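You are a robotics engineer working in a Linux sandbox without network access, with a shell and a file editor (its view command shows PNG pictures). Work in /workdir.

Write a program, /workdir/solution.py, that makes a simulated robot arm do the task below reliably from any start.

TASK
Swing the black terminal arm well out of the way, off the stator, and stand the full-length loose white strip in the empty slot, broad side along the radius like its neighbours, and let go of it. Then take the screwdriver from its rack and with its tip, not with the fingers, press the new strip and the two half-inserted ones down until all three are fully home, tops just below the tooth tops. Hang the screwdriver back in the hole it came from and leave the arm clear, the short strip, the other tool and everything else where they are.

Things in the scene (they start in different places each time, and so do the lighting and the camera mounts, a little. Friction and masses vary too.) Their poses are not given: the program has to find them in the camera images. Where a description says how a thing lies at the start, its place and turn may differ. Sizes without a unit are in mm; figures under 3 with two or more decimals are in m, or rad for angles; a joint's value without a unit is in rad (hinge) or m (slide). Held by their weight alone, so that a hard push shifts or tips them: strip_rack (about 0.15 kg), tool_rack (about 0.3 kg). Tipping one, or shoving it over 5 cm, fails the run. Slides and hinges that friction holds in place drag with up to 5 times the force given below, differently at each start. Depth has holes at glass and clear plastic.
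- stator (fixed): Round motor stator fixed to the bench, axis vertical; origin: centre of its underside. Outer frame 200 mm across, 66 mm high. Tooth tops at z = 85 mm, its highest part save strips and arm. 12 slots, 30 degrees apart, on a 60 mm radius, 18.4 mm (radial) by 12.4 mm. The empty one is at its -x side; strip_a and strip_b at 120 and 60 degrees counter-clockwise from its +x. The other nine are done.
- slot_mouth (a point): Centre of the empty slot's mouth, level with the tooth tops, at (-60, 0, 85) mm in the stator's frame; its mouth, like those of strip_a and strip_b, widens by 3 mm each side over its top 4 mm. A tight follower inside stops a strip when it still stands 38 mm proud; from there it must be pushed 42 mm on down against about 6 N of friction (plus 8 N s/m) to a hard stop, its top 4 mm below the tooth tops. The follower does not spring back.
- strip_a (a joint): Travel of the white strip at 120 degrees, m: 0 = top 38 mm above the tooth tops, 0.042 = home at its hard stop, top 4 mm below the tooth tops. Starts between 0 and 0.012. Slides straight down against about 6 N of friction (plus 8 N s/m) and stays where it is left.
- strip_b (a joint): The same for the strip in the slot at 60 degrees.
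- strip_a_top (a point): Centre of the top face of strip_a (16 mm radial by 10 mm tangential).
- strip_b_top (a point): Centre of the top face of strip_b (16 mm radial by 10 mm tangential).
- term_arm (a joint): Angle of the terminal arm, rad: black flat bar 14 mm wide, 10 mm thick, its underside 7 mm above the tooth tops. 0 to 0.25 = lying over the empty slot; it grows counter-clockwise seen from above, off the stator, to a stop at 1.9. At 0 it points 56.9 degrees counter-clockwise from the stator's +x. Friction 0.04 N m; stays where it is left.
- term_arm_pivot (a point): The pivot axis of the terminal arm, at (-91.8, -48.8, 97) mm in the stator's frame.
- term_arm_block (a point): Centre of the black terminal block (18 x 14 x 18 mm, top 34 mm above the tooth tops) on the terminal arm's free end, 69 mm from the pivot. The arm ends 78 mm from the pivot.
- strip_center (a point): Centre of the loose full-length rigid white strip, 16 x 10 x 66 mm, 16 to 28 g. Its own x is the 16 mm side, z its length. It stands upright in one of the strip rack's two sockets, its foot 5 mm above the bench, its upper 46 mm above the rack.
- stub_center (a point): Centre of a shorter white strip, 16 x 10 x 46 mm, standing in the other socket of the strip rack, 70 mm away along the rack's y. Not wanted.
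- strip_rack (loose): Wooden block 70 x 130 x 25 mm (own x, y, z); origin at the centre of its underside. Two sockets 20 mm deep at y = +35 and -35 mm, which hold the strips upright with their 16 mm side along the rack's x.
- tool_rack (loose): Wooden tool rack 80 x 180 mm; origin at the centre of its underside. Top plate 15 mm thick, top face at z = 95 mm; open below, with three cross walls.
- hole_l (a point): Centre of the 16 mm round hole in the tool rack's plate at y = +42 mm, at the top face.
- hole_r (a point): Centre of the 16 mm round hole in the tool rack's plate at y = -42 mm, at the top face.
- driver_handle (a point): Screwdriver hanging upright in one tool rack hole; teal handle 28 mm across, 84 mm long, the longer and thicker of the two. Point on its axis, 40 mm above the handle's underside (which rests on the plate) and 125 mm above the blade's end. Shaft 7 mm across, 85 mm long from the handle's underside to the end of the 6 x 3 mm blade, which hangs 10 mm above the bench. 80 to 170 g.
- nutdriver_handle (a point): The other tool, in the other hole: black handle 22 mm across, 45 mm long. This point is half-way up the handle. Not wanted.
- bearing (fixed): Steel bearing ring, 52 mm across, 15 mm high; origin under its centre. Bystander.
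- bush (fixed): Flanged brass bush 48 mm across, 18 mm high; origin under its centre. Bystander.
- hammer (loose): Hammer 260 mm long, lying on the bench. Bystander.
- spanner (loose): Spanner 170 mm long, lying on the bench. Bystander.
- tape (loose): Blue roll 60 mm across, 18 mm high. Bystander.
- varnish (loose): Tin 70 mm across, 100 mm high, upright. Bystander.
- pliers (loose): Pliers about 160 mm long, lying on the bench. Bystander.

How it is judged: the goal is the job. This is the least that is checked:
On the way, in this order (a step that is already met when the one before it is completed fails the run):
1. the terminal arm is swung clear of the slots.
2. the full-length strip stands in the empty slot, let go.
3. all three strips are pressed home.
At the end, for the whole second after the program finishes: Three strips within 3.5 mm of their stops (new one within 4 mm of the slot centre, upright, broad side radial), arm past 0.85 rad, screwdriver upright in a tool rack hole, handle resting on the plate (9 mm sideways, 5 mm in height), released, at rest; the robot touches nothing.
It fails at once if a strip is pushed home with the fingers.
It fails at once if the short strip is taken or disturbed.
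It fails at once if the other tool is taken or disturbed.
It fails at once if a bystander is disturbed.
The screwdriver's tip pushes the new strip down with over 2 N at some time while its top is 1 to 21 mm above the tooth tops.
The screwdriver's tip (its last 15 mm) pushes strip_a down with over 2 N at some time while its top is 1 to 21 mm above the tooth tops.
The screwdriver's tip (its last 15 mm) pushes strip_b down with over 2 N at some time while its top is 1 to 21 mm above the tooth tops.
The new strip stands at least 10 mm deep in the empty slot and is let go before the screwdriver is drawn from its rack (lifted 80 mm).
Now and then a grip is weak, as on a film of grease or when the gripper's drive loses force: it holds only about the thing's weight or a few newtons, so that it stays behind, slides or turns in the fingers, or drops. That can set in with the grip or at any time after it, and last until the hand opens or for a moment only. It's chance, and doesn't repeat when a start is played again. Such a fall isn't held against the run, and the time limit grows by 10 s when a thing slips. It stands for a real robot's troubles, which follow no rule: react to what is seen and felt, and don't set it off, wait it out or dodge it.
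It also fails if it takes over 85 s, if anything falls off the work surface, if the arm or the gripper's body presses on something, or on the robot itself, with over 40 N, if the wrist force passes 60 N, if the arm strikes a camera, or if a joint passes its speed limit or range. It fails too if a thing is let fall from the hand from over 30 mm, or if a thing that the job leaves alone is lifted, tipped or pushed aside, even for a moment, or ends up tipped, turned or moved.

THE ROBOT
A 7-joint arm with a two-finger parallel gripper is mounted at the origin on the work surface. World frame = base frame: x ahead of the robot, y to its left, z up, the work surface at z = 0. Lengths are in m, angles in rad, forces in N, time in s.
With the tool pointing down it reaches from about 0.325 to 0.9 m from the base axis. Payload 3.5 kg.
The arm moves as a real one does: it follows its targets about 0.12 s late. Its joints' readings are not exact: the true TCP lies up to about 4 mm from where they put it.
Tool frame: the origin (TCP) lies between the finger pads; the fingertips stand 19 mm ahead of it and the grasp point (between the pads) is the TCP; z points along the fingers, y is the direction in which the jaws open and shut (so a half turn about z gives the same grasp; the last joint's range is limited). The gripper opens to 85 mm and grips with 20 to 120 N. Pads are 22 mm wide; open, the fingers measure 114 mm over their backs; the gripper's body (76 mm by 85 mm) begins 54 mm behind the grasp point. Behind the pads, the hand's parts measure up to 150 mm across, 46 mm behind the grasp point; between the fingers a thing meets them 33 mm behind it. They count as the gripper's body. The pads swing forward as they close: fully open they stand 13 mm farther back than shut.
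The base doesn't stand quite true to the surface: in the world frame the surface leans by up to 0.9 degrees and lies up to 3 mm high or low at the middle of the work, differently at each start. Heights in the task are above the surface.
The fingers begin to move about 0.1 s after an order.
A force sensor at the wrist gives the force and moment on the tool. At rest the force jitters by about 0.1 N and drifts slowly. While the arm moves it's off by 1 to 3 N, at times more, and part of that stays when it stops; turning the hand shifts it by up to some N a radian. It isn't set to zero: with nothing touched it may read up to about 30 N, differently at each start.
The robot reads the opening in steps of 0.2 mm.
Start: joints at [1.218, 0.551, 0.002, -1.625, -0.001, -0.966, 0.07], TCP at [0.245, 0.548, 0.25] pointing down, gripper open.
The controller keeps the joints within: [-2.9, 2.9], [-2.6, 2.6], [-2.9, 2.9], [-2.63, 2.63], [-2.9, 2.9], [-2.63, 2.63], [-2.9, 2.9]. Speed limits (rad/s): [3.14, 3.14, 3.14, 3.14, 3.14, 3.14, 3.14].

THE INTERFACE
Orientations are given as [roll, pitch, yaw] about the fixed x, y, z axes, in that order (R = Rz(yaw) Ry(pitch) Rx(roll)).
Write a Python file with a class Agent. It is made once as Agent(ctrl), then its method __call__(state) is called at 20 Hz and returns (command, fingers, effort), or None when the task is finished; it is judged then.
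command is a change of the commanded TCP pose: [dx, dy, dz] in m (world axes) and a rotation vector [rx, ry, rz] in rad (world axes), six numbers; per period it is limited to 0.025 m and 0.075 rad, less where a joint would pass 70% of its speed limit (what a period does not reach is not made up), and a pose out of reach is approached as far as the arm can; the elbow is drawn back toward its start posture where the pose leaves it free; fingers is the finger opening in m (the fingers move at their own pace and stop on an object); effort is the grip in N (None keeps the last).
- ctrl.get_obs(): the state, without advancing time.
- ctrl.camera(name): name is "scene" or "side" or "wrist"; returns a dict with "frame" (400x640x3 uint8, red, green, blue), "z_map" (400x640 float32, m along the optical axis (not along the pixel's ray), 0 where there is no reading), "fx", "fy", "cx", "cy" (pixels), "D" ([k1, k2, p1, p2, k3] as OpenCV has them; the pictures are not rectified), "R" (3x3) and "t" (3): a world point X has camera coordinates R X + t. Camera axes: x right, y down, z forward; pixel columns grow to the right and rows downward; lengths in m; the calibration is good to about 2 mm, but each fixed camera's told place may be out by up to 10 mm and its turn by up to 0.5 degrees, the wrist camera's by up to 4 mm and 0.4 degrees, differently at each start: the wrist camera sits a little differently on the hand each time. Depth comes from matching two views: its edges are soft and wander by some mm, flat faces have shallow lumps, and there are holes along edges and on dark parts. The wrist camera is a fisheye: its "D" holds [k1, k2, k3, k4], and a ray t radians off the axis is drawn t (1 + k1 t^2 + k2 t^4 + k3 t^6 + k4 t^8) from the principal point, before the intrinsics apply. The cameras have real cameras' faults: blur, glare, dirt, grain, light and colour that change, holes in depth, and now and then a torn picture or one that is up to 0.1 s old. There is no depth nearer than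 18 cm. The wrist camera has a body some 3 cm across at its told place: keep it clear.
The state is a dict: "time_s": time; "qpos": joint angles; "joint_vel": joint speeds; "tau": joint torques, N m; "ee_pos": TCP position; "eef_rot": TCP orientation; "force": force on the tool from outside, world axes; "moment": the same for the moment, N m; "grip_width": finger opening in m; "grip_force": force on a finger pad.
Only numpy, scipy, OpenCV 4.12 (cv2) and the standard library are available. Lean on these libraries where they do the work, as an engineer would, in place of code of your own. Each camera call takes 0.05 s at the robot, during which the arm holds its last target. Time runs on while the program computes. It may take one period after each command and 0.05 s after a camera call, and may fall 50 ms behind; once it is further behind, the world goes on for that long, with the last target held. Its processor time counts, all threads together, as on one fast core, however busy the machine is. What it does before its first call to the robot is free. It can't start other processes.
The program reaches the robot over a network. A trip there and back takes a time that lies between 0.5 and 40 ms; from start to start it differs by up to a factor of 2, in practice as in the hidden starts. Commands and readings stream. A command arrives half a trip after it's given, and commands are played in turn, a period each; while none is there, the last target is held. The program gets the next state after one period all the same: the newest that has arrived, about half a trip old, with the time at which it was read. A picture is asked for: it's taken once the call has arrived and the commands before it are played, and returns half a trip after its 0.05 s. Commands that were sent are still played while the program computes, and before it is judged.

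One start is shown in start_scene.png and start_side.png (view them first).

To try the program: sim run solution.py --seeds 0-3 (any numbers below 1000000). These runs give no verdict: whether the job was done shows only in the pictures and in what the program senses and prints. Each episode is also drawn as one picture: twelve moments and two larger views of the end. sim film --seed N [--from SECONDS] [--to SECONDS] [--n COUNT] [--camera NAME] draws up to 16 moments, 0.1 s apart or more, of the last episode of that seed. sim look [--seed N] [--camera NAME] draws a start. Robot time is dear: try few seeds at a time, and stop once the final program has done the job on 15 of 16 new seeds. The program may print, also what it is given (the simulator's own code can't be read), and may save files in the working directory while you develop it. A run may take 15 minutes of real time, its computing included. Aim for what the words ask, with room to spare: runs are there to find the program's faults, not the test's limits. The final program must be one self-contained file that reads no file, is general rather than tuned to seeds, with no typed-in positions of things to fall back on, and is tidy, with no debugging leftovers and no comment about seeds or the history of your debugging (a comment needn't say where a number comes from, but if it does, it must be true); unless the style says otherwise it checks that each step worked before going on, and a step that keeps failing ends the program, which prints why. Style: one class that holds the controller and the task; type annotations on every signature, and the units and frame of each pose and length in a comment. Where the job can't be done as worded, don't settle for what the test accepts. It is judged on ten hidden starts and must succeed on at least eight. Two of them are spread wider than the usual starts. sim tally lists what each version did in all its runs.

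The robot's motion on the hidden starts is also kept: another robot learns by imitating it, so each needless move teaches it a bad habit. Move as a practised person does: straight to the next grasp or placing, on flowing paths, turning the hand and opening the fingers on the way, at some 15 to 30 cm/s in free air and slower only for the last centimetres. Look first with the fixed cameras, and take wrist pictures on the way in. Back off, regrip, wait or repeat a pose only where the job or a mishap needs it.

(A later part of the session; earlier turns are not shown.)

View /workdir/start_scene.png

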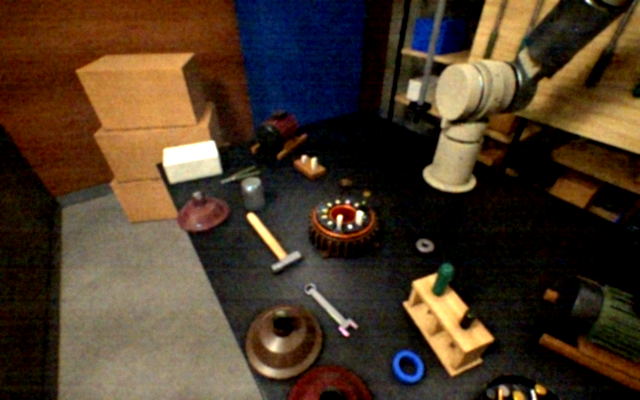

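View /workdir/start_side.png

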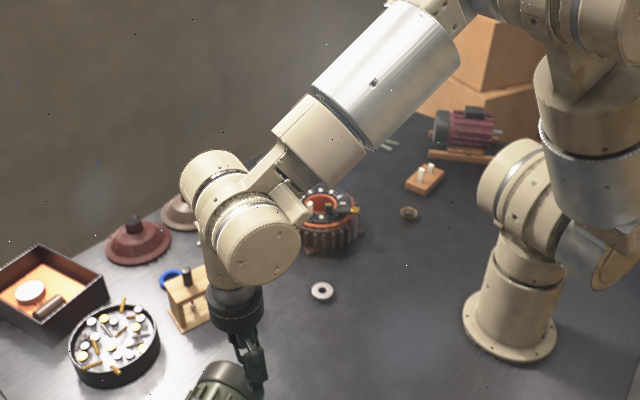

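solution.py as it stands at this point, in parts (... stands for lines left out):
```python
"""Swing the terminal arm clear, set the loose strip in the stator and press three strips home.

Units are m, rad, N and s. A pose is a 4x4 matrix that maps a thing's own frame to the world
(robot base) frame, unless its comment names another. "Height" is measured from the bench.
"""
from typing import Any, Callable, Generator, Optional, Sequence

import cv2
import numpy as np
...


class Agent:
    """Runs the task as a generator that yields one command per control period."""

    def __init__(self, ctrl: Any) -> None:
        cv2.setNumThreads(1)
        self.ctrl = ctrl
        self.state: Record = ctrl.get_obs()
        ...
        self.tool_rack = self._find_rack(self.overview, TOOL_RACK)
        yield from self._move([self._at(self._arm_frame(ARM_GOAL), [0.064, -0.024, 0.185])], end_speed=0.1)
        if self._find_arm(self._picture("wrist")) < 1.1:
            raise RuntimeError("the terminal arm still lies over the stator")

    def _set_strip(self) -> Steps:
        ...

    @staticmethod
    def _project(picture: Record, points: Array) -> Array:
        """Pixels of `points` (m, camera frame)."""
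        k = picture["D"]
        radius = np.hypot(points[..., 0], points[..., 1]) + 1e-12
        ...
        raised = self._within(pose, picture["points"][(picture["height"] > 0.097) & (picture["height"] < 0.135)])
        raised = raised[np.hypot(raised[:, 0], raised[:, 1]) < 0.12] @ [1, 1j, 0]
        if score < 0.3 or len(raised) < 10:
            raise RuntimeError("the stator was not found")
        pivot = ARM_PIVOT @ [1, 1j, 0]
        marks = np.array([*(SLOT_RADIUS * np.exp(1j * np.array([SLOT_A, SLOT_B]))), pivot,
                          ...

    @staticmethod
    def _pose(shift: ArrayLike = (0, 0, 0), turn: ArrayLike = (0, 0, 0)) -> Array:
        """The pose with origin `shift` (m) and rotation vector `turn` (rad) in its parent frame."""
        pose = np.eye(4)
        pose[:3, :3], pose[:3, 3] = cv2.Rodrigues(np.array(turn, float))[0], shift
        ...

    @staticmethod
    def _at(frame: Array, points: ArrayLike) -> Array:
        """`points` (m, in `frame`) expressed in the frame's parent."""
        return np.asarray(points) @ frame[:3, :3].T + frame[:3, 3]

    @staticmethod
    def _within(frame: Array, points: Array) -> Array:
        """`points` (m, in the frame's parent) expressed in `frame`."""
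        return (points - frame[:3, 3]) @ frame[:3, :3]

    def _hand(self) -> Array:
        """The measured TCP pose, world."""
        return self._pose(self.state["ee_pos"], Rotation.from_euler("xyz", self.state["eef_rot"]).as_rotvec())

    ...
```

```bash
cd /workdir; cp solution.py keep/v1.py; cat > solution.py <<'E'
"""Swing the terminal arm clear, set the loose strip in the stator and press three strips home.

Units are m, rad, N and s. A pose (or frame) is a 4x4 matrix that maps a thing's own frame to the
world (robot base) frame, unless its comment names another. A height is measured from the bench.
Fixtures have their origin on the bench and z up; the strip and the screwdriver have theirs at
their lower end, with z along their length.
"""
from typing import Any, Generator, Optional, Sequence

import cv2
import numpy as np
from numpy.typing import ArrayLike
from scipy.ndimage import distance_transform_edt
from scipy.optimize import least_squares
from scipy.spatial.transform import Rotation

Array = np.ndarray
Record = dict[str, Any]  # a robot state, a camera picture or a part's description
Command = tuple[Array, float, float]  # TCP step (m, rad; world), opening (m), grip (N)
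Steps = Generator[Command, None, Any]

PERIOD = 0.05  # s
ATTEMPTS = 4  # per step of the task

# Stator: m and rad, in its own frame.
TOOTH_TOP = 0.085
PROUD_TOP = TOOTH_TOP + 0.038
HOME_TOP = TOOTH_TOP - 0.004
SLOT_RADIUS = 0.060
NEW_SLOT, SLOT_A, SLOT_B = np.radians([180, 120, 60])
DONE_SLOTS = np.radians([0, 30, 90, 150, 210, 240, 270, 300, 330])
ARM_PIVOT = np.array([-0.0918, -0.0488, 0.0])
ARM_ZERO = np.radians(56.9)
ARM_GOAL, ARM_CLEAR = 1.4, 1.1

# The two things that are handled. Lengths in m; "rack" (size), "holder_y" and "foot" (height of
# the racked thing's lower end) are in the rack's frame; "depth" is how far below the thing's top
# the TCP grips it, "opening" the finger opening that clears it, "effort" the grip in N.
STRIP = {"name": "strip", "length": 0.066, "rack": (0.070, 0.130, 0.025), "holder_y": 0.035,
         "foot": 0.005, "depth": 0.010, "opening": 0.032, "effort": 60.0}
DRIVER = {"name": "screwdriver", "length": 0.169, "rack": (0.080, 0.180, 0.095), "holder_y": 0.042,
          "foot": 0.010, "depth": 0.026, "opening": 0.052, "effort": 120.0}
SHAFT_LENGTH, SHAFT_RADIUS, HANDLE_RADIUS = 0.085, 0.0035, 0.014  # m

FAST, NEAR, CREEP = 0.28, 0.10, 0.015  # m/s
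ACCELERATION = 0.8  # m/s^2
TURN_RATE = 1.3  # rad/s
PICK_UP_LEAN = np.radians(35)  # of the hand from vertical, on a thing that lies on its side
DOWN = np.diag([1.0, -1.0, -1.0, 1.0])  # between an upright frame and a tool pointing down
AS_COMPLEX = np.array([1, 1j, 0])  # points @ AS_COMPLEX gives x + iy
REACH_CENTRE, REACH_HALF = np.array([0.55, 0.0, 0.0]), (0.35, 0.6)  # searched area: m, world


class Agent:
    """Runs the task as a generator that yields one command per control period.

    A step that goes wrong raises RuntimeError and is started again from whatever state it left.
    """

    def __init__(self, ctrl: Any) -> None:
        cv2.setNumThreads(1)
        self.ctrl = ctrl
        self.state: Record = ctrl.get_obs()
        self.target = self._hand()  # commanded TCP pose, world
        self.speed = 0.0  # m/s at the end of the last move
        self.tare = np.array(self.state["force"])  # N, world: the reading with nothing touched
        self.opening, self.effort = 0.085, 40.0  # m, N
        self.held: Optional[Record] = None
        self.load = DOWN  # pose of the held thing (of the TCP, upright, if none), tool frame
        self.lost_at: Optional[Array] = None  # m, world: where a thing left the fingers

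        self.mount = np.eye(4)  # told pose of the wrist camera, tool frame
        self.mount_error = np.eye(4)  # true pose of the wrist camera, in its told frame
        self.rays: dict[str, Array] = {}  # per camera: each pixel's point at 1 m depth, camera frame
        self.overview: list[Record] = []  # pictures of the bench before anything fell on it
        self.stator_views: list[tuple[Record, Array, Optional[Array]]] = []

        self.stator = np.eye(4)  # pose, world
        self.racks: dict[str, Array] = {}  # poses, world, by the name of what they hold
        self.holders: dict[str, Array] = {}  # poses, world, of the socket and the hole in use
        self.arm_angle = 0.0  # rad
        self.tops: dict[float, float] = {}  # slot angle (rad): height (m) of a strip yet to press
        self.script = self._task()

    def __call__(self, state: Record) -> Optional[Command]:
        self.state = state
        return next(self.script, None)

    # ------------------------------------------------------------------ task

    def _task(self) -> Steps:
        for step in (self._survey, self._swing_arm, self._set_strip, self._press_strips, self._return_driver):
            name = step.__name__.strip("_").replace("_", " ")
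            for _ in range(ATTEMPTS):
                try:
                    yield from step()
                    break
                except RuntimeError as trouble:
                    print(f"{self.state['time_s']:.1f} s, {name}: {trouble}")
            else:
                print(f"Stopped: '{name}' failed {ATTEMPTS} times.")
                return
        print("Done: arm swung clear, three strips home, screwdriver back in its hole.")

    def _survey(self) -> Steps:
        """Find the stator with a fixed camera, then everything from above it on the way in."""
        scene = self._picture("scene")
        self.stator = self._find_stator(scene)
        self.opening = 0.0
        pushing = self._reachable(self._arm_frame(0.12 - np.pi / 2))
        yield from self._move([self._at(self.stator, [-0.065, 0.01, 0.235])], pushing)
        wrist = yield from self._look()
        self.mount = np.linalg.inv(self._hand()) @ wrist["told"]
        self.overview, self.stator_views = [scene, wrist], []
        self.stator = self._find_stator(wrist)
        if not self._refine_stator(wrist):
            raise RuntimeError("the stator's slots were not found")
        self.arm_angle = self._find_arm(wrist)
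        self.racks = {part["name"]: self._find_rack(part) for part in (STRIP, DRIVER)}

    def _swing_arm(self) -> Steps:
        """Push the terminal arm round with the shut fingers.

        The hand turns with the arm, so the pictures at both ends also calibrate the wrist camera.
        """
        radius, height = 0.064, 0.118  # m, of the TCP, arm frame
        start = self._arm_frame(self.arm_angle)
        facing = self._reachable(self._arm_frame(self.arm_angle - np.pi / 2))
        beside = [self._at(start, [radius, -0.027, z]) for z in (0.165, height)]
        yield from self._move(beside, facing, [FAST, 0.15], turn_by=0)
        self._refine_stator((yield from self._look()), with_depth=False)

        arc = [self._at(self._arm_frame(angle), [radius, -0.018, height])
               for angle in np.linspace(self.arm_angle + 0.1, ARM_GOAL, 8)]
        yield from self._move(arc, facing @ self._pose(turn=[0, 0, ARM_GOAL - self.arm_angle]), NEAR)
        self._refine_stator((yield from self._look()), with_depth=False)

        yield from self._move([self._at(self._arm_frame(ARM_GOAL), [radius, -0.024, 0.185])], end_speed=NEAR)
        self.arm_angle = self._find_arm(self._picture("wrist"), if_hidden=ARM_GOAL)
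        if self.arm_angle < ARM_CLEAR:
            raise RuntimeError("the terminal arm still lies over the stator")

    def _set_strip(self) -> Steps:
        """Stand the full-length strip in the empty slot and let go of it."""
        if self.lost_at is not None:
            picture = yield from self._look_for_lost()
            if self._strip_stands(picture):
                self.lost_at = None
                return
            yield from self._pick_up_if_fallen(STRIP, picture)
        if self.held is None:
            yield from self._take(STRIP)

        yield from self._travel(self._at(self._slot_for_strip(), [0, 0, TOOTH_TOP + 0.018]), self._slot_for_strip(), 0.15)
        yield from self._settle()
        if not self._leaning():
            picture = self._picture("wrist")
            self._refine_stator(picture)
            self._sense_load(picture)
        # A leaning hand lets go a little early to keep its body off the terminal arm's post.
        seat = PROUD_TOP - STRIP["length"] + (0.012 if self._leaning() else 0.0)
        yield from self._insert(self._slot_for_strip(), TOOTH_TOP, seat, overrun=0.002)
        yield from self._release()
        yield from self._move([self._above(0.21)], end_speed=NEAR)
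        if not self._strip_stands(self._picture("wrist")):
            self.lost_at = self._slot(NEW_SLOT)[:3, 3]
            raise RuntimeError("the strip is not seen standing in the slot")

    def _press_strips(self) -> Steps:
        """Press the proud strips to their stops with the screwdriver's tip."""
        yield from self._rerack_driver()
        if self.held is None:
            yield from self._take(DRIVER)
        facing, cruise = self._reachable(self.stator), 0.165
        stopped = {}
        for angle, top in self.tops.items():
            slot = self._aligned(self._slot(angle), facing)
            yield from self._travel(self._at(slot, [0, 0, top + 0.012]), slot, cruise, end_speed=0.04)
            self._sense_load(self._picture("wrist"))
            stopped[angle] = yield from self._press(slot, top)
            cruise = PROUD_TOP + 0.025
        yield from self._move([self._above(0.14)], end_speed=NEAR)
        picture = self._picture("wrist")
        self._sense_load(picture)
        for angle, felt_stop in stopped.items():
            top = self._strip_top(picture, angle)
            print('top', top, felt_stop)  # DEBUG
            if top < HOME_TOP + (0.0025 if felt_stop else 0.001) or (np.isnan(top) and felt_stop):
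                del self.tops[angle]
            elif not np.isnan(top):
                self.tops[angle] = top
        if self.tops:
            raise RuntimeError(f"{len(self.tops)} of the strips are not home")

    def _return_driver(self) -> Steps:
        """Hang the screwdriver in its hole and leave the hand clear above it."""
        yield from self._rerack_driver()
        if self.held is not None:
            yield from self._hang_driver()

    # -------------------------------------------------------------- handling

    def _take(self, part: Record) -> Steps:
        """Look down on `part` in its rack, grip it and check the grip while the rack still holds it."""
        rack, top = self.racks[part["name"]], part["foot"] + part["length"]
        self.opening = part["opening"]
        camera = DOWN @ self.mount[:, 3]  # m, from the TCP, rack axes
        view = [0.008 - camera[0], self._taller_side(part) - camera[1], top + 0.092]
        yield from self._travel(self._at(rack, view), rack, max(0.16, top + 0.03))
        thing = self._find_in_rack(part, (yield from self._look()))

        path = [self._at(thing, [0, 0, part["length"] + z]) for z in (0.04, -part["depth"])]
        yield from self._move(path, thing, [FAST, 0.12], turn_by=0)
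        yield from self._grip(part, thing)
        yield from self._move([self._at(thing, [0, 0, 0.7 * (part["rack"][2] - part["foot"])])], end_speed=0.15)
        slide = self._sense_load(self._picture("wrist"))
        if slide > 0.005 or self._grip_weak():
            yield from self._lower(thing @ self._pose([0, 0, -part["foot"]]), part["rack"][2], part["foot"], 0.002)
            yield from self._release()
            raise RuntimeError(f"the {part['name']} slips in the fingers")

    def _grip(self, part: Record, thing: Array) -> Steps:
        """Shut the fingers on `part`, whose pose (world) is `thing`."""
        self.effort = part["effort"]
        yield from self._shut()
        self.held, self.load = part, np.linalg.inv(self._hand()) @ thing
        pitch = np.arctan2(self.load[2, 0], self.load[0, 0])
        # The pads centre the thing between them and square it to their faces.
        self.load = self._pose(self.load[:3, 3] * [1, 0, 1], [0, -pitch, 0]) @ DOWN

    def _shut(self) -> Steps:
        self.opening = 0.0
        for tick in range(20):
            width = self.state["grip_width"]
            yield self._command(self.target)
            if tick > 3 and abs(width - self.state["grip_width"]) < 0.0005:
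                return

    def _release(self) -> Steps:
        clear = self.state["grip_width"] + 0.008
        self.opening, self.held, self.load = self.held["opening"], None, DOWN
        for _ in range(20):
            yield self._command(self.target)
            if self.state["grip_width"] > clear:
                return
        raise RuntimeError("the fingers do not open")

    def _insert(self, holder: Array, mouth: float, seat: float, overrun: float) -> Steps:
        """Lower the held thing into `holder` (pose, world), feeling around if it meets the rim.

        `mouth` and `seat` are heights (m); `overrun` is how far (m) it may go past the seat.
        """
        for dx, dy in ((0, 0), (1, 0), (-1, 0), (0, 1), (0, -1), (1, 1), (-1, -1), (1, -1), (-1, 1)):
            aim = holder @ self._pose([0.0045 * dx, 0.0045 * dy, 0])
            if dx or dy:
                yield from self._move([self._at(aim, [0, 0, self._within(aim, self._work()[:3, 3])[2] + 0.006])])
            reached = yield from self._lower(aim, mouth, seat, overrun)
            print('insert', reached, self._within(aim, (self._hand() @ self.load)[:3, 3]))  # DEBUG
            if reached < mouth - 0.012:
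                return
            before = self.load[:3, 3]
            self._sense_load(self._picture("wrist"))
            if np.linalg.norm(self.load[:3, 3] - before) > 0.003:
                break
        yield from self._move([self._above(mouth + 0.015)])
        raise RuntimeError(f"the {self.held['name']} does not go in")

    def _lower(self, holder: Array, mouth: float, seat: float, overrun: float) -> Steps:
        """Go down the axis of `holder` (pose, world) until the held thing touches.

        Returns the height (m) its lower end reached; the other arguments are as for `_insert`.
        """
        self.tare = np.array(self.state["force"])
        for _ in range(200):
            end, force = self._feel(holder)
            if force[2] > 3.5 or end[2] < seat - overrun:
                break
            speed = min(0.04 + 5 * max(0.0, mouth - 0.004 - end[2]), max(CREEP, 2.5 * (end[2] - seat)), 0.12)
            yield self._step_down(holder, speed, aiming=end[2] > mouth)
        yield self._ease_off(holder)
        return end[2]

    def _press(self, slot: Array, top: float) -> Steps:
        """Push the strip in `slot` (pose, world) down from height `top` (m); True if its stop was felt."""
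        self.tare = np.array(self.state["force"])
        stop, drag, limit = HOME_TOP, 0.0, 33.0  # m, N, N
        heights, forces = [], []
        for _ in range(200):
            tip, force = self._feel(slot)
            if force[2] > limit or tip[2] < HOME_TOP - 0.035:
                break
            if force[2] > 4 and not forces:  # touching early means the tool slid down in the fingers
                stop += max(0.0, tip[2] - top)
            if force[2] > 4:
                heights.append(tip[2])
                forces.append(force[2])
            if len(forces) >= 4 and np.ptp(forces[-4:]) < 2 and np.ptp(heights[-4:]) > 0.0015:
                drag = max(drag, np.mean(forces[-4:]))
                limit = np.clip(drag + 5, 16, 35)
            speed = np.clip(4 * (tip[2] - stop - 0.002), CREEP, 0.05)
            yield self._step_down(slot, speed / 2 if force[2] > 22 else speed, aiming=tip[2] > top and not forces)
        print('press', tip * 1000, force, drag, stop)  # DEBUG
        felt_stop = force[2] > limit
        if felt_stop and (tip[2] < HOME_TOP - 0.002 or stop > HOME_TOP + 0.002):
            self.load = self.load @ self._pose([0, 0, HOME_TOP - tip[2]])
        yield self._ease_off(slot)
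        return felt_stop

    def _hang_driver(self) -> Steps:
        hole, plate = self.holders[DRIVER["name"]], DRIVER["rack"][2]
        if self._leaning():  # keep the hand's body on the side away from the other tool
            hole = self._hand_towards(hole, hole[:3, 3] - self.racks[DRIVER["name"]][:3, 3])
        yield from self._travel(self._at(hole, [0, 0, plate + 0.018]), hole, 0.165, end_speed=0.04)
        if self._leaning():
            yield from self._settle()
        self._sense_load(self._picture("wrist"))
        yield from self._insert(hole, plate, DRIVER["foot"], overrun=0.008)
        if self._feel(hole)[0][2] > DRIVER["foot"] + 0.025:
            raise RuntimeError("the screwdriver sticks in the hole")
        yield from self._release()
        yield from self._move([self._above(0.26)])
        if not self._in_holder(DRIVER, self._picture("wrist")):
            self.lost_at = hole[:3, 3]
            raise RuntimeError("the screwdriver is not seen hanging in its hole")

    # -------------------------------------------------------------- recovery

    def _look_for_lost(self) -> Steps:
        """Return a wrist picture from above the place where a thing was lost."""
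        outward = self._pose(turn=[0, 0, np.arctan2(self.lost_at[1], self.lost_at[0])])
        view = self._at(outward, [np.linalg.norm(self.lost_at[:2]) - 0.07, 0, 0.26])
        yield from self._travel(view, outward, 0.23)
        return (yield from self._look())

    def _rerack_driver(self) -> Steps:
        """Get a screwdriver that was lost back into its hole, where it can be gripped upright."""
        if self.lost_at is not None:
            yield from self._pick_up_if_fallen(DRIVER, (yield from self._look_for_lost()))
        if self._leaning():
            yield from self._hang_driver()

    def _pick_up_if_fallen(self, part: Record, picture: Record) -> Steps:
        """Grip a fallen `part` with the hand leaning, so that leaning the other way stands it up."""
        if self._in_holder(part, picture):
            self.lost_at = None
            return
        poses, clutter = self._find_fallen(part, picture)
        # TCP in the lying thing's frame (x down): over the handle, or the pads' corners on the strip.
        point = [-0.010, 0, part["length"] - 0.028] if part is DRIVER else [-0.0185, 0, part["length"] - 0.015]
        grip = self._pose(point, [0, PICK_UP_LEAN - np.pi / 2, 0])
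        options = [(thing, self._reachable(thing @ grip)) for thing in poses]
        thing, hand = min(options, key=lambda option: self._hits(option[1], clutter, part["opening"]))
        if self._hits(hand, clutter, part["opening"]) > 12:
            raise RuntimeError(f"the fallen {part['name']} lies where the fingers cannot get at it")
        self.opening = part["opening"]
        yield from self._travel(hand[:3, 3] + [0, 0, 0.035], hand, 0.21)
        yield from self._settle()
        yield from self._lower(self._pose(hand[:3, 3]), 0.03, 0.0, 0.0)
        yield from self._move([self._hand()[:3, 3] + [0, 0, 0.001]])
        self.lost_at = None
        upright = thing if hand[:3, 1] @ thing[:3, 1] > 0 else thing @ self._pose(turn=[0, 0, np.pi])
        yield from self._grip(part, upright)

    def _hits(self, hand: Array, points: Array, opening: float) -> int:
        """How many `points` (m, world) lie inside a hand at `hand` (upright TCP pose, world), `opening` m open."""
        x, y, z = self._within(hand, points).T
        fingers = (abs(x) < 0.013) & (abs(y) < opening / 2 + 0.015) & (z > -0.018)
        knuckles = (abs(x) < 0.022) & (abs(y) < 0.07) & (z > 0.03)
        body = (np.hypot(x, y) < 0.05) & (z > 0.05)
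        camera = np.linalg.norm(points - (hand @ DOWN @ self.mount)[:3, 3], axis=1) < 0.035
        return int(np.sum((fingers | knuckles | body | camera) & (points[:, 2] > hand[2, 3] - 0.018)))

    # ---------------------------------------------------------------- motion

    def _command(self, target: Array) -> Command:
        """The command that takes the TCP to `target` (pose, world); notices a lost load."""
        if self.held is not None and self.state["grip_width"] < (0.018 if self.held is DRIVER else 0.004):
            name, self.opening = self.held["name"], self.held["opening"]
            self.held, self.load, self.speed, self.lost_at = None, DOWN, 0.0, self._hand()[:3, 3]
            raise RuntimeError(f"the {name} is not in the fingers")
        turn = Rotation.from_matrix(target[:3, :3] @ self.target[:3, :3].T).as_rotvec()
        step = np.r_[target[:3, 3] - self.target[:3, 3], turn]
        self.target = target
        return step, self.opening, self.effort

    def _travel(self, goal: Array, facing: Array, cruise: float, end_speed: float = 0.0) -> Steps:
        """Go to `goal` (m, world), turned like `facing` (pose), crossing at height `cruise` (m) or more."""
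        start, end = self._within(self.stator, np.array([self._work()[:3, 3], goal]))
        tools = self._within(self.racks[DRIVER["name"]], np.linspace(self._work()[:3, 3], goal, 30))
        if self.held is not DRIVER and np.any((abs(tools[:, 0]) < 0.07) & (abs(tools[:, 1]) < 0.11)):
            cruise = max(cruise, 0.21)
        corners = [end]
        if np.linalg.norm(end[:2] - start[:2]) > 0.015:
            over = [[*p[:2], cruise] for p in (start, end) if p[2] < cruise - 0.005]
            corners = over + corners
        descends = len(corners) > 1 and end[2] < cruise - 0.005
        yield from self._move(self._at(self.stator, corners), facing, end_speed=end_speed,
                              turn_from=0.7 * max(0.0, cruise - start[2]) if len(corners) > 1 else 0.0,
                              turn_by=-2 if descends else -1)

    def _move(self, points: Sequence[Array], facing: Optional[Array] = None, speeds: ArrayLike = FAST,
              end_speed: float = 0.0, turn_from: float = 0.0, turn_by: int = -1) -> Steps:
        """Take the working point through `points` (m, world) on one rounded path.

        `speeds` (m/s) holds for each leg. The load turns to the orientation of `facing` (pose,
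        world) between `turn_from` m along the path and the point with index `turn_by`.
        """
        corners = np.array([self._work()[:3, 3], *points])
        path, length = self._rounded(corners)
        s, ds = np.linspace(0, length, len(path), retstep=True)
        ends = np.cumsum(np.linalg.norm(np.diff(corners, axis=0), axis=1) + 1e-9)
        ends *= length / ends[-1]

        first = self._angles(self.target, corners[0])
        last = first if facing is None else self._angles(facing @ np.linalg.inv(self.load), corners[-1])
        share = np.interp(s, [turn_from, ends[turn_by]], [0, 1])
        rate = TURN_RATE if max(abs(first[1]), abs(last[1])) < 0.3 else TURN_RATE / 1.6

        bend = np.linalg.norm(np.gradient(np.gradient(path, ds, axis=0), ds, axis=0), axis=1)
        limit = np.minimum.reduce([np.broadcast_to(speeds, ends.shape)[np.searchsorted(ends[:-1], s)],
                                   np.sqrt(1.5 * ACCELERATION / (bend + 1e-9)),
                                   rate / (np.linalg.norm(last - first) * np.gradient(share, ds) + 1e-9)])
        limit[0], limit[-1] = min(limit[0], self.speed), min(limit[-1], end_speed)
        speed = np.sqrt((limit ** 2 + 2 * ACCELERATION * np.abs(s[:, None] - s)).min(axis=1))
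        times = np.r_[0, np.cumsum(2 * ds / (speed[1:] + speed[:-1]))]

        passed = []
        self.speed = 0.0
        for t in np.linspace(0, times[-1], int(times[-1] / PERIOD) + 2)[1:]:
            if len(passed) > 5 and np.linalg.norm(self.state["force"] - self.tare) > 20:
                for pose in passed[:-7:-1]:
                    yield self._command(pose)
                raise RuntimeError("the hand met something on its way")
            angles = first + (last - first) * np.interp(t, times, share)
            pose = self._pose(turn=Rotation.from_euler("xyz", angles).as_rotvec()) @ DOWN
            pose[:3, 3] = [np.interp(t, times, axis) for axis in path.T] - pose[:3, :3] @ self.load[:3, 3]
            passed.append(pose)
            yield self._command(pose)
        self.speed = speed[-1]

    @staticmethod
    def _rounded(corners: Array) -> tuple[Array, float]:
        """Evenly spaced points along `corners` (m, world) with the corners rounded, and the length (m)."""
        curve, u = [corners[:1]], np.linspace(0, 1, 40)[:, None]
        for previous, corner, following in zip(corners, corners[1:], corners[2:]):
            before, after = (corner + (p - corner) * 0.04 / max(0.08, np.linalg.norm(p - corner))
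                             for p in (previous, following))
            curve.append((1 - u) ** 2 * before + 2 * u * (1 - u) * corner + u ** 2 * after)
        curve = np.vstack(curve + [corners[-1:]])
        run = np.r_[0, np.cumsum(np.linalg.norm(np.diff(curve, axis=0), axis=1) + 1e-8)]
        s = np.linspace(0, run[-1], 150)
        return np.column_stack([np.interp(s, run, axis) for axis in curve.T]), run[-1]

    def _feel(self, frame: Array) -> tuple[Array, Array]:
        """The measured working point (m) and the contact force (N), both in `frame`."""
        point = self._within(frame, (self._hand() @ self.load)[:3, 3])
        return point, (self.state["force"] - self.tare) @ frame[:3, :3]

    def _step_down(self, frame: Array, speed: float, aiming: bool) -> Command:
        """One period down the z axis of `frame` at `speed` (m/s), steering onto it and yielding sideways.

        While `aiming`, it holds back until the working point is over the axis.
        """
        point, force = self._feel(frame)
        if aiming:
            speed *= np.clip(2 - np.linalg.norm(point[:2]) / 0.002, 0, 1)
        self.speed = min(self.speed + ACCELERATION * PERIOD, speed)
        step = np.r_[-0.12 * point[:2] + 0.00006 * force[:2], -self.speed * PERIOD]
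        return self._command(self._pose(frame[:3, :3] @ step) @ self.target)

    def _ease_off(self, frame: Array) -> Command:
        """Take back the lead that the target has over the arm along the z axis of `frame`."""
        up, self.speed = frame[:3, 2], 0.0
        return self._command(self._pose(up * ((self._hand() - self.target)[:3, 3] @ up)) @ self.target)

    def _settle(self) -> Steps:
        """Let the arm catch up, and move the target's record towards where the arm came to rest."""
        for tick in range(10):
            yield self._command(self.target)
            if tick >= 2 and np.abs(self.state["joint_vel"]).max() < 0.08:
                break
        offset = np.linalg.inv(self.target) @ self._hand()
        trust = 0.5 if np.linalg.norm(offset[:3, 3]) < 0.006 else 1.0
        self.target = self.target @ self._pose(trust * offset[:3, 3], trust * Rotation.from_matrix(offset[:3, :3]).as_rotvec())
        self.tare, self.speed = np.array(self.state["force"]), 0.0

    def _look(self) -> Steps:
        """Return a wrist picture taken at rest."""
        yield from self._settle()
        picture = self._picture("wrist")
        self.state = self.ctrl.get_obs()
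        return picture

    # --------------------------------------------------------------- cameras

    def _picture(self, name: str) -> Record:
        """A camera picture, with added keys.

        "told" and "pose": the camera's told and corrected pose (world); "bench": a frame on the
        bench as this picture sees it; "points" (m, world) and "height" (m): per pixel, NaN if unseen.
        """
        picture = dict(self.ctrl.camera(name))
        wrist, depth = name == "wrist", picture["z_map"]
        picture["told"] = np.linalg.inv(np.vstack([np.c_[picture["R"], picture["t"]], [0, 0, 0, 1]]))
        pose = picture["pose"] = picture["told"] @ self.mount_error if wrist else picture["told"]
        picture["K"] = np.array([[picture["fx"], 0, picture["cx"]], [0, picture["fy"], picture["cy"]], [0, 0, 1]])
        picture["D"] = np.asarray(picture["D"], float)
        if name not in self.rays:
            pixels = np.indices(depth.shape, np.float32)[::-1].reshape(2, -1).T[:, None].copy()
            undistort = cv2.fisheye.undistortPoints if wrist else cv2.undistortPoints
            flat = undistort(pixels, picture["K"], picture["D"]).reshape(*depth.shape, 2)
            self.rays[name] = np.dstack([flat, np.ones_like(depth)])
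        # Depth is false along the outline of large blind patches, such as the fingers.
        blind = cv2.dilate(cv2.erode(np.uint8(depth == 0), np.ones((7, 7))), np.ones((13, 13)))
        points = cv2.transform(self.rays[name] * np.where((depth > 0) & (blind == 0), depth, np.nan)[..., None], pose[:3])

        sample = points[::4, ::4].reshape(-1, 3).astype(float)
        centre, radius = (pose[:2, 3], 0.25) if wrist else (np.zeros(2), 0.9)
        sample = sample[(np.linalg.norm(sample[:, :2] - centre, axis=1) < radius) & (np.abs(sample[:, 2]) < 0.05)]
        picture["bench"] = self._fit_bench(sample)
        picture["points"] = points
        picture["height"] = cv2.transform(points, np.linalg.inv(picture["bench"])[2:3])
        return picture

    def _fit_bench(self, points: Array) -> Array:
        """A frame (world) on the plane that most of `points` (m, world) lie in, under the robot's base."""
        if len(points) < 100:
            return np.eye(4)
        basis = np.c_[points[:, :2], np.ones(len(points))]
        plane = np.array([0.0, 0.0, np.median(points[:, 2])])
        for tolerance in (0.015, 0.008, 0.004, 0.002):
            flat = np.abs(points[:, 2] - basis @ plane) < tolerance
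            plane = np.linalg.lstsq(basis[flat], points[flat, 2], rcond=None)[0]
        return self._pose([0, 0, plane[2]], [plane[1], -plane[0], 0])

    @staticmethod
    def _project(picture: Record, points: Array) -> Array:
        """Pixels of `points` (m, camera frame)."""
        k = picture["D"]
        radius = np.hypot(points[..., 0], points[..., 1]) + 1e-12
        if len(k) == 4:
            angle = np.arctan2(radius, points[..., 2])
            drawn = angle * np.polyval([*k[::-1], 1], angle ** 2)
        else:
            slope = radius / points[..., 2]
            drawn = slope * np.polyval([k[4], k[1], k[0], 1], slope ** 2)
        return points[..., :2] * (drawn / radius)[..., None] * np.diag(picture["K"])[:2] + picture["K"][:2, 2]

    def _sample(self, picture: Record, layer: Array, frame: Array, grid: Array) -> Array:
        """What the image `layer` of `picture` shows in the direction of each `grid` point (m, in `frame`)."""
        pixels = self._project(picture, self._at(np.linalg.inv(picture["pose"]) @ frame, grid))
        return cv2.remap(layer, pixels.astype(np.float32), None, cv2.INTER_LINEAR, borderValue=np.nan)

    def _match(self, pictures: Sequence[Record], grid: Array, band: tuple[float, float],
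               outlines: dict[float, Array]) -> tuple[float, Array]:
        """The score (up to 1) and pose (world) of the free-standing shape that fits best on `grid`.

        `grid` (m, bench frame) lies level with the shape's top, whose heights (m) lie in `band`.
        `outlines` maps each yaw (rad) to the signed distances (m) from the shape's edge.
        """
        evidence = np.zeros(grid.shape[:2], np.float32)
        for picture in pictures:
            seen = self._sample(picture, picture["height"], picture["bench"], grid)
            evidence += ((seen > band[0]) & (seen < band[1])) * 1.0 - (seen < 0.6 * band[0])
        evidence = np.sign(evidence)
        best, pose = -np.inf, np.eye(4)
        for yaw, distance in outlines.items():
            inside, rim = distance < 0, (distance > 0) & (distance < 0.02)
            kernel = (inside / inside.sum() - rim / rim.sum()) / 2
            _, score, _, (col, row) = cv2.minMaxLoc(cv2.filter2D(evidence, -1, kernel, borderType=cv2.BORDER_CONSTANT))
            if score > best:
                best, pose = score, pictures[-1]["bench"] @ self._pose(grid[row, col] * [1, 1, 0], [0, 0, yaw])
        return best, pose

    @staticmethod
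    def _blob(mask: Array, grid: Array) -> Array:
        """The `grid` points (m, the grid's frame) inside the largest outline in `mask`."""
        contours, _ = cv2.findContours(mask.astype(np.uint8), cv2.RETR_EXTERNAL, cv2.CHAIN_APPROX_NONE)
        filled = np.zeros(mask.shape, np.uint8)
        cv2.drawContours(filled, sorted(contours, key=cv2.contourArea)[-1:], -1, 1, cv2.FILLED)
        return grid[filled > 0]

    # ------------------------------------------------------------ the stator

    def _find_stator(self, picture: Record) -> Array:
        """The stator's rough pose (world): its place from the ring, its yaw from what stands on it."""
        centre, half = REACH_CENTRE, REACH_HALF
        for cell in (0.006, 0.0015):
            radius = np.linalg.norm(self._grid(0.125, 0.125, cell), axis=2)
            ring = {0.0: np.maximum(radius - 0.104, 0.036 - radius)}
            score, pose = self._match([picture], self._grid(*half, cell) + centre + [0, 0, 0.064], (0.05, 0.13), ring)
            centre, half = self._within(picture["bench"], pose[:3, 3]), (0.135, 0.135)
        raised = self._within(pose, picture["points"][(picture["height"] > 0.097) & (picture["height"] < 0.135)])
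        raised = raised[np.hypot(raised[:, 0], raised[:, 1]) < 0.12] @ AS_COMPLEX
        if score < 0.25:
            raise RuntimeError("the stator was not found")
        pivot = ARM_PIVOT @ AS_COMPLEX
        marks = np.r_[SLOT_RADIUS * np.exp([1j * SLOT_A, 1j * SLOT_B]), pivot, pivot + 0.03 * np.exp(1j * (ARM_ZERO + 0.12))]
        yaws = np.radians(np.arange(360))
        gaps = np.abs((np.exp(1j * yaws)[:, None] * marks)[..., None] - raised[::1 + len(raised) // 400])
        support = np.sqrt(np.maximum(0, 1 - (gaps / 0.016) ** 2).sum(axis=2)).sum(axis=1)
        print('stator', round(score, 2), pose[:3, 3], support.argmax())  # DEBUG
        return pose @ self._pose(turn=[0, 0, yaws[support.argmax()]])

    def _find_marks(self, picture: Record, with_depth: bool) -> Array:
        """The finished strips' tops, as white patches or else as hollows in the depth.

        One row each: place (m, stator frame), pixel, and the pixel's uncertainty.
        """
        cell, margin, level = 0.0005, 12, HOME_TOP + 0.001
        patch = self._grid(0.017, 0.014, cell) + [0, 0, level]
        face = (np.abs(patch[..., 0]) < 0.0081) & (np.abs(patch[..., 1]) < 0.0051)
        template = cv2.GaussianBlur(np.float32(face), (0, 0), 1.5)[margin:-margin, margin:-margin]
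        layers = [(np.float32(cv2.cvtColor(picture["frame"], cv2.COLOR_RGB2GRAY)), 0.75, 0.3)]
        if with_depth:
            layers.append((1000 * np.clip(TOOTH_TOP - picture["height"], -0.002, 0.006), 0.6, 0.8))
        marks = []
        for angle in DONE_SLOTS:
            slot = self._slot(angle)
            for layer, least, spread in layers:
                seen = self._sample(picture, layer, slot, patch)
                if np.isnan(seen).mean() > 0.3:
                    continue
                scores = cv2.matchTemplate(np.nan_to_num(seen, nan=np.nanmean(seen)), template, cv2.TM_CCOEFF_NORMED)
                _, score, _, (col, row) = cv2.minMaxLoc(scores)
                if score > least:
                    spot = self._at(slot, [(row - margin) * cell, (col - margin) * cell, level])
                    pixel = self._project(picture, self._within(picture["pose"], spot))
                    marks.append([SLOT_RADIUS * np.cos(angle), SLOT_RADIUS * np.sin(angle), level, *pixel, spread])
                    break
        return np.array(marks)

    def _refine_stator(self, picture: Record, with_depth: bool = True) -> bool:
        """Fit the stator's pose and the wrist camera's mount to all views so far; False if this adds none."""
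        marks = self._find_marks(picture, with_depth)
        if len(marks) < 3:
            print('few marks')  # DEBUG
            return False
        on_bench = np.linalg.inv(picture["bench"]) @ picture["pose"] if with_depth else None
        self.stator_views.append((picture, marks, on_bench))

        def misfit(change: Array) -> Array:
            stator = self.stator @ self._pose(change[:3], change[3:6])
            error = self.mount_error @ self._pose(change[6:9], change[9:])
            parts = [error[:3, 3] / 0.0025, error[[2, 0, 1], [1, 2, 0]] / 0.004]
            for view, seen, camera_on_bench in self.stator_views:
                relative = np.linalg.inv(view["told"] @ error) @ stator
                parts.append(((self._project(view, self._at(relative, seen[:, :3])) - seen[:, 3:5]) / seen[:, 5:]).ravel())
                if camera_on_bench is not None:  # the stator stands flat on the bench
                    parts.append((camera_on_bench @ relative)[2, [0, 1, 3]] / 0.0005)
            return np.concatenate(parts)

        fit = least_squares(misfit, np.zeros(12), loss="soft_l1", f_scale=1.5, x_scale=0.01, ftol=1e-3, max_nfev=12)
        self.stator = self.stator @ self._pose(fit.x[:3], fit.x[3:6])
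        self.mount_error = self.mount_error @ self._pose(fit.x[6:9], fit.x[9:])
        print('refine', len(marks), (fit.x[:6] * 1000).round(1), (self.mount_error[:3, 3] * 1000).round(1), fit.fun.std().round(2))  # DEBUG
        return True

    def _find_arm(self, picture: Record, if_hidden: Optional[float] = None) -> float:
        """The terminal arm's angle (rad); `if_hidden` is the angle at which the hand covers it."""
        raised = picture["points"][(picture["height"] > 0.096) & (picture["height"] < 0.125)]
        spots = self._within(self._arm_frame(0.0), raised) @ AS_COMPLEX
        angles = np.angle(spots[(np.abs(spots) > 0.025) & (np.abs(spots) < 0.078)])
        angles = angles[(angles > -0.3) & (angles < 2.1)]
        print('arm', len(angles), np.median(angles) if len(angles) else None)  # DEBUG
        if len(angles) > 30:
            return float(np.median(angles))
        if if_hidden is None:
            raise RuntimeError("the terminal arm was not found")
        return if_hidden

    def _strip_top(self, picture: Record, angle: float) -> float:
        """The height (m) of the strip's top in the slot at `angle` (rad, stator frame); NaN if unseen."""
        seen = (picture["height"] > 0.05) & (picture["height"] < PROUD_TOP + 0.008)
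        x, y, _ = self._within(self._slot(angle), picture["points"][seen]).T
        heights = picture["height"][seen][(abs(x) < 0.006) & (abs(y) < 0.0035)]
        return float(np.median(heights)) if len(heights) > 5 else np.nan

    def _strip_stands(self, picture: Record) -> bool:
        """Note the heights of the three strips to press; True if the new one stands in its slot."""
        tops = {angle: self._strip_top(picture, angle) for angle in (SLOT_B, SLOT_A, NEW_SLOT)}
        print('tops', tops.values())  # DEBUG
        self.tops = {angle: top if top > TOOTH_TOP + 0.022 else PROUD_TOP for angle, top in tops.items()}
        return tops[NEW_SLOT] > TOOTH_TOP + 0.022

    # ----------------------------------------------- the strip and the tool

    def _find_rack(self, part: Record) -> Array:
        """The rough pose (world) of the rack that holds `part`."""
        cell, (width, length, height) = 0.007, part["rack"]
        spots = self._grid(0.12, 0.12, cell) @ AS_COMPLEX
        outlines = {}
        for yaw in np.radians(np.arange(-90, 90, 10)):
            own = spots * np.exp(-1j * yaw)
            outlines[yaw] = np.maximum(np.abs(own.real) - width / 2, np.abs(own.imag) - length / 2)
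        grid = self._grid(*REACH_HALF, cell) + REACH_CENTRE + [0, 0, height]
        score, pose = self._match(self.overview, grid, (height - 0.007, height + 0.008), outlines)
        print('rack', round(score, 2), pose[:3, 3])  # DEBUG
        if score < 0.3:
            raise RuntimeError(f"the {part['name']}'s rack was not found")
        return self._reachable(pose)

    def _taller_side(self, part: Record) -> float:
        """The y (m, rack frame) of the holder whose content looks the taller from afar."""
        points = np.vstack([view["points"][view["height"] > 0.03] for view in self.overview])
        x, y, z = self._within(self.racks[part["name"]], points).T
        left, right = (z[(np.hypot(x, y - side * part["holder_y"]) < 0.025) & (z < 0.2)].max(initial=0) for side in (1, -1))
        return np.sign(left - right) * part["holder_y"]

    def _find_in_rack(self, part: Record, picture: Record) -> Array:
        """The pose (world) of the racked `part`, seen from above; also refines its rack and holder."""
        (width, length, height), top = part["rack"], part["foot"] + part["length"]
        rack, bench = self.racks[part["name"]], picture["bench"]
        rack = self._aligned(bench @ self._pose(self._within(bench, rack[:3, 3]) * [1, 1, 0]), rack)
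        nearest = distance_transform_edt(np.isnan(picture["height"]), return_distances=False, return_indices=True)
        relief = picture["height"][tuple(nearest)]

        def outline(grid: Array, level: float, least: float) -> Array:
            return self._blob(self._sample(picture, np.float32(relief > least), rack, grid + [0, 0, level]) > 0.5, grid)

        plate = outline(self._grid(width / 2 + 0.03, length / 2 + 0.03, 0.001), height, 0.6 * height)
        if not 0.7 < len(plate) * 0.001 ** 2 / (width * length) < 1.2:
            raise RuntimeError(f"the {part['name']}'s rack is not seen whole")
        across = np.linalg.eigh(np.cov(plate[:, :2].T))[1][:, 0]
        rack = self.racks[part["name"]] = rack @ self._pose(plate.mean(axis=0), [0, 0, np.arctan(across[1] / across[0])])
        face = outline(self._grid(0.025, length / 2, 0.001), top, top - 0.012)
        if len(face) < 50:
            raise RuntimeError(f"the {part['name']} is not in its rack")
        self.overview.append(picture)
        centre = face.mean(axis=0)
        holder = np.array([0.0, np.copysign(part["holder_y"], centre[1]), 0.0])
        print('inspect', len(plate), len(face), centre, plate.mean(axis=0))  # DEBUG
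        if np.linalg.norm(centre - holder) > 0.008:
            raise RuntimeError(f"the {part['name']} is not seen upright in its holder")
        self.holders[part["name"]] = rack @ self._pose(holder)
        return rack @ self._pose(centre + [0, 0, part["foot"]])

    def _in_holder(self, part: Record, picture: Record) -> bool:
        """Whether the top of `part` is where it is when its own socket or hole holds it."""
        level = np.abs(picture["height"] - part["foot"] - part["length"]) < 0.005
        spots = self._within(self.holders[part["name"]], picture["points"][level]) @ AS_COMPLEX
        return np.sum(np.abs(spots) < 0.012) > 10

    def _sense_load(self, picture: Record) -> float:
        """Correct the held thing's pose if it moved in the fingers; returns how far (m) it slid down.

        The depth of its near side gives its tilt; the outline of its top's far edge gives the slide.
        """
        if self._leaning():
            return 0.0
        depth, length = picture["z_map"], self.held["length"]
        camera = self.mount @ self.mount_error
        radius = HANDLE_RADIUS if self.held is DRIVER else 0.008
        near = (depth > 0) & (depth < 0.32)
        x, y, z = self._at(np.linalg.inv(self.load) @ camera, self.rays["wrist"][near] * depth[near, None]).T
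        front = (abs(y) < 0.0025) & (abs(x) < 0.04) & (z > 0.003) & (z < length - 0.04)
        x, z = x[front], z[front]
        x -= np.where((z < SHAFT_LENGTH) & (self.held is DRIVER), SHAFT_RADIUS - 0.0008, radius - 0.0003)
        pivot = self.load[2, 3]
        shifts, tilts = (a.reshape(-1, 1) for a in np.meshgrid(np.linspace(-0.004, 0.004, 17), np.linspace(-0.2, 0.2, 161)))
        votes = np.exp(-((x - shifts - tilts * (z - pivot)) / 0.0012) ** 2).sum(axis=1, keepdims=True)
        best = np.argmax(votes - (shifts / 0.001) ** 2 - (tilts / 0.1) ** 2)
        shift, tilt = shifts[best, 0], tilts[best, 0]
        if votes[best] > 8 and abs(shift - tilt * pivot) > 0.0012:
            self.load = self.load @ self._pose([shift, 0, pivot], [0, tilt, 0]) @ self._pose([0, 0, -pivot])

        slides = np.arange(0.04, -0.012, -0.0005)
        edge = np.dstack(np.broadcast_arrays(-radius, np.linspace(-0.002, 0.002, 5), length - slides[:, None]))
        frame = picture["pose"] @ np.linalg.inv(camera) @ self.load
        past = self._sample(picture, np.float32(depth > 0), frame, edge).mean(axis=1) > 0.5
        slide = slides[past.argmax()] if past.any() else 0.0
        print('sense', round(float(votes[best, 0]), 1), 'dx', round(1000 * (shift - tilt * pivot), 1), round(tilt, 3), 'slide', past.any(), round(1000 * slide, 1))  # DEBUG
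        if abs(slide) < 0.0035:
            return 0.0
        self.load = self.load @ self._pose([0, 0, -slide])
        return slide

    def _find_fallen(self, part: Record, picture: Record) -> tuple[list[Array], Array]:
        """Find `part` lying where earlier pictures saw free space.

        Returns its possible poses (world, x pointing down) and the points (m, world) of all else.
        """
        points, height = picture["points"], picture["height"]
        near = (height > 0.005) & (np.linalg.norm(points[..., :2] - self.lost_at[:2], axis=2) < 0.4)
        new = np.zeros_like(near)
        for view in self.overview[1:]:
            before = cv2.dilate(cv2.medianBlur(np.nan_to_num(view["height"], nan=1.0), 3), np.ones((5, 5)))
            new |= near & (self._sample(view, before, np.eye(4), np.nan_to_num(points)) < height - 0.005)
        along, across, _ = np.moveaxis(self._within(self._arm_frame(ARM_GOAL), points), 2, 0)
        new &= ~((np.abs(along - 0.04) < 0.048) & (np.abs(across) < 0.016) & (height > 0.04))
        count, labels, stats, _ = cv2.connectedComponentsWithStats(cv2.dilate(np.uint8(new), np.ones((5, 5))))
        for label in sorted(range(1, count), key=lambda i: -stats[i, cv2.CC_STAT_AREA])[:5]:
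            poses = self._lying_poses(part, points[new & (labels == label)].astype(float))
            if poses:
                _, y, z = self._within(poses[0], points[near]).T
                own = (abs(y) < part["opening"] / 2 - 0.004) & (z > -0.006) & (z < part["length"] + 0.006)
                return poses, points[near][~own]
        raise RuntimeError(f"the fallen {part['name']} was not found")

    @staticmethod
    def _lying_poses(part: Record, points: Array) -> list[Array]:
        """The poses (world) of a lying `part` whose upper side is `points` (m, world); none if they do not fit."""
        if len(points) < 40:
            return []
        centre = points.mean(axis=0)
        heading = np.r_[np.linalg.eigh(np.cov(points[:, :2].T))[1][:, 1], 0]
        along, across, up = ((points - centre) @ np.c_[heading, np.cross([0, 0, 1], heading), [0, 0, 1]]).T
        body = np.abs(across) > 0.007 if part is DRIVER else np.full(len(points), True)
        if body.sum() < 20:
            return []
        low, high = np.percentile(along[body], [2, 98])
        crest = (np.abs(across) < 0.004) & (along > low + 0.006) & (along < high - 0.006)
        span = part["length"] - (SHAFT_LENGTH if part is DRIVER else 0.0)
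        print('lying', len(points), centre, heading, low, high, along.min(), along.max(), across.std())  # DEBUG
        if not 0.7 < (high - low) / span < 1.25 or across.std() > 0.012 or crest.sum() < 10:
            return []
        middle = (low + high) / 2
        slope, level = np.polyfit(along[crest] - middle, up[crest], 1)
        centre = centre + middle * heading + [0, 0, level - (HANDLE_RADIUS if part is DRIVER else 0.005)]
        axis = (heading + [0, 0, slope]) / np.hypot(1, slope)
        shaft_is_low = np.sum(along < low - 0.008) > np.sum(along > high + 0.008)
        poses = []
        for z in [axis, -axis] if part is STRIP else [axis if shaft_is_low else -axis]:
            y = np.cross([0, 0, 1], z) / np.hypot(z[0], z[1])
            poses.append(np.vstack([np.c_[np.cross(y, z), y, z, centre - z * (part["length"] - span / 2)], [0, 0, 0, 1]]))
        return poses

    # -------------------------------------------------------------- geometry

    @staticmethod
    def _pose(shift: ArrayLike = (0, 0, 0), turn: ArrayLike = (0, 0, 0)) -> Array:
        """The pose with origin `shift` (m) and rotation vector `turn` (rad) in its parent frame."""
        pose = np.eye(4)
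        pose[:3, :3], pose[:3, 3] = cv2.Rodrigues(np.array(turn, float))[0], shift
        return pose

    @staticmethod
    def _at(frame: Array, points: ArrayLike) -> Array:
        """`points` (m, in `frame`) expressed in the frame's parent."""
        return np.asarray(points) @ frame[:3, :3].T + frame[:3, 3]

    @staticmethod
    def _within(frame: Array, points: Array) -> Array:
        """`points` (m, in the frame's parent) expressed in `frame`."""
        return (points - frame[:3, 3]) @ frame[:3, :3]

    @staticmethod
    def _grid(half_x: float, half_y: float, cell: float) -> Array:
        """Points (m) `cell` apart in a frame's xy plane, out to +-`half_x` and +-`half_y`."""
        nx, ny = round(half_x / cell), round(half_y / cell)
        x, y = np.mgrid[-nx:nx + 1, -ny:ny + 1] * cell
        return np.dstack([x, y, np.zeros_like(x)])

    @staticmethod
    def _angles(hand: Array, place: Array) -> Array:
        """Roll, pitch and yaw (rad, from pointing down) of the TCP pose `hand` (world).

        The yaw is within half a turn of the bearing of `place` (m, world), as the last joint needs.
        """
        angles = Rotation.from_matrix((hand @ DOWN)[:3, :3]).as_euler("xyz")
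        angles[2] = np.unwrap([np.arctan2(place[1], place[0]), angles[2]])[1]
        return angles

    def _hand(self) -> Array:
        """The measured TCP pose, world."""
        return self._pose(self.state["ee_pos"], Rotation.from_euler("xyz", self.state["eef_rot"]).as_rotvec())

    def _work(self) -> Array:
        """The commanded pose (world) of the working point: the held thing's lower end, else the TCP."""
        return self.target @ self.load

    def _above(self, height: float) -> Array:
        """The point (m, world) straight above the working point at `height` (m)."""
        return self._at(self.stator, [*self._within(self.stator, self._work()[:3, 3])[:2], height])

    def _leaning(self) -> bool:
        """Whether the held thing lies across the fingers, as it does when picked up from its side."""
        return abs(self.load[0, 2]) > 0.5

    def _grip_weak(self) -> bool:
        return self.state["grip_force"] < 0.4 * self.effort

    def _slot(self, angle: float) -> Array:
        """The frame (world) under the slot at `angle` (rad, stator frame), x radially outward."""
        return self.stator @ self._pose(turn=[0, 0, angle]) @ self._pose([SLOT_RADIUS, 0, 0])

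    def _slot_for_strip(self) -> Array:
        """The empty slot's frame (world), turned as the strip must be for the way it is held."""
        slot = self._slot(NEW_SLOT)
        if not self._leaning():
            return self._reachable(self._aligned(slot, self.stator))
        held_by_edges = self.state["grip_width"] > 0.012
        return self._hand_towards(slot, slot[:3, 1] if held_by_edges else slot[:3, 0])

    def _arm_frame(self, angle: float) -> Array:
        """The frame (world) under the terminal arm's pivot, x along the arm at `angle` (rad)."""
        return self.stator @ self._pose(ARM_PIVOT, [0, 0, ARM_ZERO + angle])

    def _aligned(self, frame: Array, like: Array) -> Array:
        """`frame` turned about its z axis to the heading of `like` (poses, world)."""
        return frame @ self._pose(turn=[0, 0, np.angle(like[:3, 0] @ frame[:3, :3] @ AS_COMPLEX)])

    def _hand_towards(self, frame: Array, side: Array) -> Array:
        """`frame` (world) turned so that a leaning hand, its load placed there, is on `side` (vector, world)."""
        heading = np.angle(side @ frame[:3, :3] @ AS_COMPLEX)
        return frame @ self._pose(turn=[0, 0, heading + (np.pi if self.load[2, 0] > 0 else 0.0)])

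    def _reachable(self, frame: Array) -> Array:
        """`frame` (world), turned by half if its x points back at the base and would strain the wrist."""
        bearing = np.angle((frame[:3, 0] @ AS_COMPLEX) / (frame[:3, 3] @ AS_COMPLEX))
        return frame if abs(bearing) < 1.9 else frame @ self._pose(turn=[0, 0, np.pi])
E
python3 - <<'E'
s=open('/workdir/wrap.txt').read()
s=s.replace("{k:getattr(a,k,None) for k in('load','mount','mount_error','stator','hole','strip_rack','tool_rack','held_width')}","{k:__import__('copy').copy(getattr(a,k,None)) for k in('load','mount','mount_error','stator','racks','holders','lost_at')}")
open('/workdir/wrap.txt','w').write(s)
E
cat > v.py <<'E'
from off import *
for i in range(8):
    P,tr=load(i);a=mk(tr[0][0]);print(i)
    for j in (6,9,10,11,12,13):
        a.held=S.STRIP if j==6 else S.DRIVER
        p=pic(a,P[j]);t=time.process_time();a._sense_load(p)
    print(time.process_time()-t, a.mount[:3,3])
E
OPENBLAS_NUM_THREADS=1 python3 v.py
```

```text
0
sense 17.1 dx 0.9 -0.015 slide True 0.5
sense 37.1 dx 0.6 -0.008 slide True 4.0
sense 39.5 dx 0.0 0.0 slide True 3.5
sense 36.9 dx 0.6 -0.008 slide True 3.5
sense 39.2 dx 1.0 -0.01 slide True 4.5
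sense 34.9 dx 0.6 -0.008 slide True 4.5
0.00399593199999998 [ 0.0715 -0.0088 -0.125 ]
1
sense 16.2 dx 0.0 0.0 slide True -0.5
sense 34.6 dx -0.4 0.003 slide True 3.0
sense 34.6 dx 0.0 0.0 slide True 3.0
sense 34.5 dx 0.0 0.0 slide True 3.0
sense 32.9 dx -1.0 0.01 slide True 3.0
sense 38.7 dx 0.0 0.0 slide True 3.5
0.003329121000000046 [ 0.0719 -0.0087 -0.1245]
2
sense 19.3 dx 0.9 -0.015 slide True 1.0
sense 44.3 dx 1.0 -0.01 slide True 3.0
sense 42.3 dx 1.0 -0.01 slide True 4.5
sense 40.9 dx 1.1 -0.008 slide True -0.0
sense 40.9 dx 1.7 -0.015 slide True 0.5
sense 42.3 dx 1.7 -0.015 slide True 1.0
0.0034470909999999577 [ 0.072  -0.0087 -0.1246]
3
sense 13.6 dx -0.3 0.005 slide True 1.0
sense 37.2 dx -0.1 -0.003 slide True 4.5
sense 33.9 dx -0.1 -0.003 slide True 4.5
sense 32.4 dx 0.2 -0.005 slide True 4.5
sense 34.9 dx -0.5 0.0 slide True 4.5
sense 37.9 dx 0.1 -0.008 slide True 4.5
0.003623412000000048 [ 0.0717 -0.0087 -0.1247]
4
sense 16.7 dx 0.0 0.0 slide True -1.0
sense 36.1 dx 1.3 -0.013 slide True 4.5
sense 31.6 dx 2.0 -0.02 slide True 4.5
sense 35.8 dx 1.2 -0.015 slide True 5.5
sense 36.5 dx 1.0 -0.01 slide True 3.5
sense 34.2 dx 1.6 -0.018 slide True 6.5
0.0037486009999999625 [ 0.0719 -0.0087 -0.1246]
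5
sense 14.2 dx 2.5 -0.043 slide True -1.0
sense 33.2 dx -0.4 0.003 slide True 3.5
sense 34.4 dx 0.1 -0.008 slide True 4.0
sense 36.9 dx -0.5 0.0 slide True 3.5
sense 36.1 dx -0.9 0.003 slide True 10.0
sense 35.3 dx -0.5 0.0 slide True 10.0
0.0037049919999999625 [ 0.0717 -0.0086 -0.1245]
6
sense 14.1 dx 0.4 -0.008 slide True 1.0
sense 38.6 dx 0.4 -0.003 slide True 3.0
sense 38.9 dx 0.4 -0.003 slide True 3.0
sense 38.0 dx 0.4 -0.003 slide True 5.0
sense 36.6 dx 0.1 0.003 slide True 4.0
sense 40.2 dx 0.7 -0.005 slide True 4.0
0.0036534710000000192 [ 0.0722 -0.009  -0.1247]
7
sense 13.5 dx 0.3 -0.005 slide True -0.5
sense 41.7 dx 1.0 -0.01 slide True 3.5
sense 36.3 dx 1.0 -0.01 slide True 4.5
sense 37.2 dx 1.3 -0.013 slide True 3.5
sense 35.3 dx 1.6 -0.018 slide True 5.0
sense 34.8 dx 1.6 -0.018 slide True 5.0
0.0032408110000001766 [ 0.072  -0.0087 -0.1245]
```

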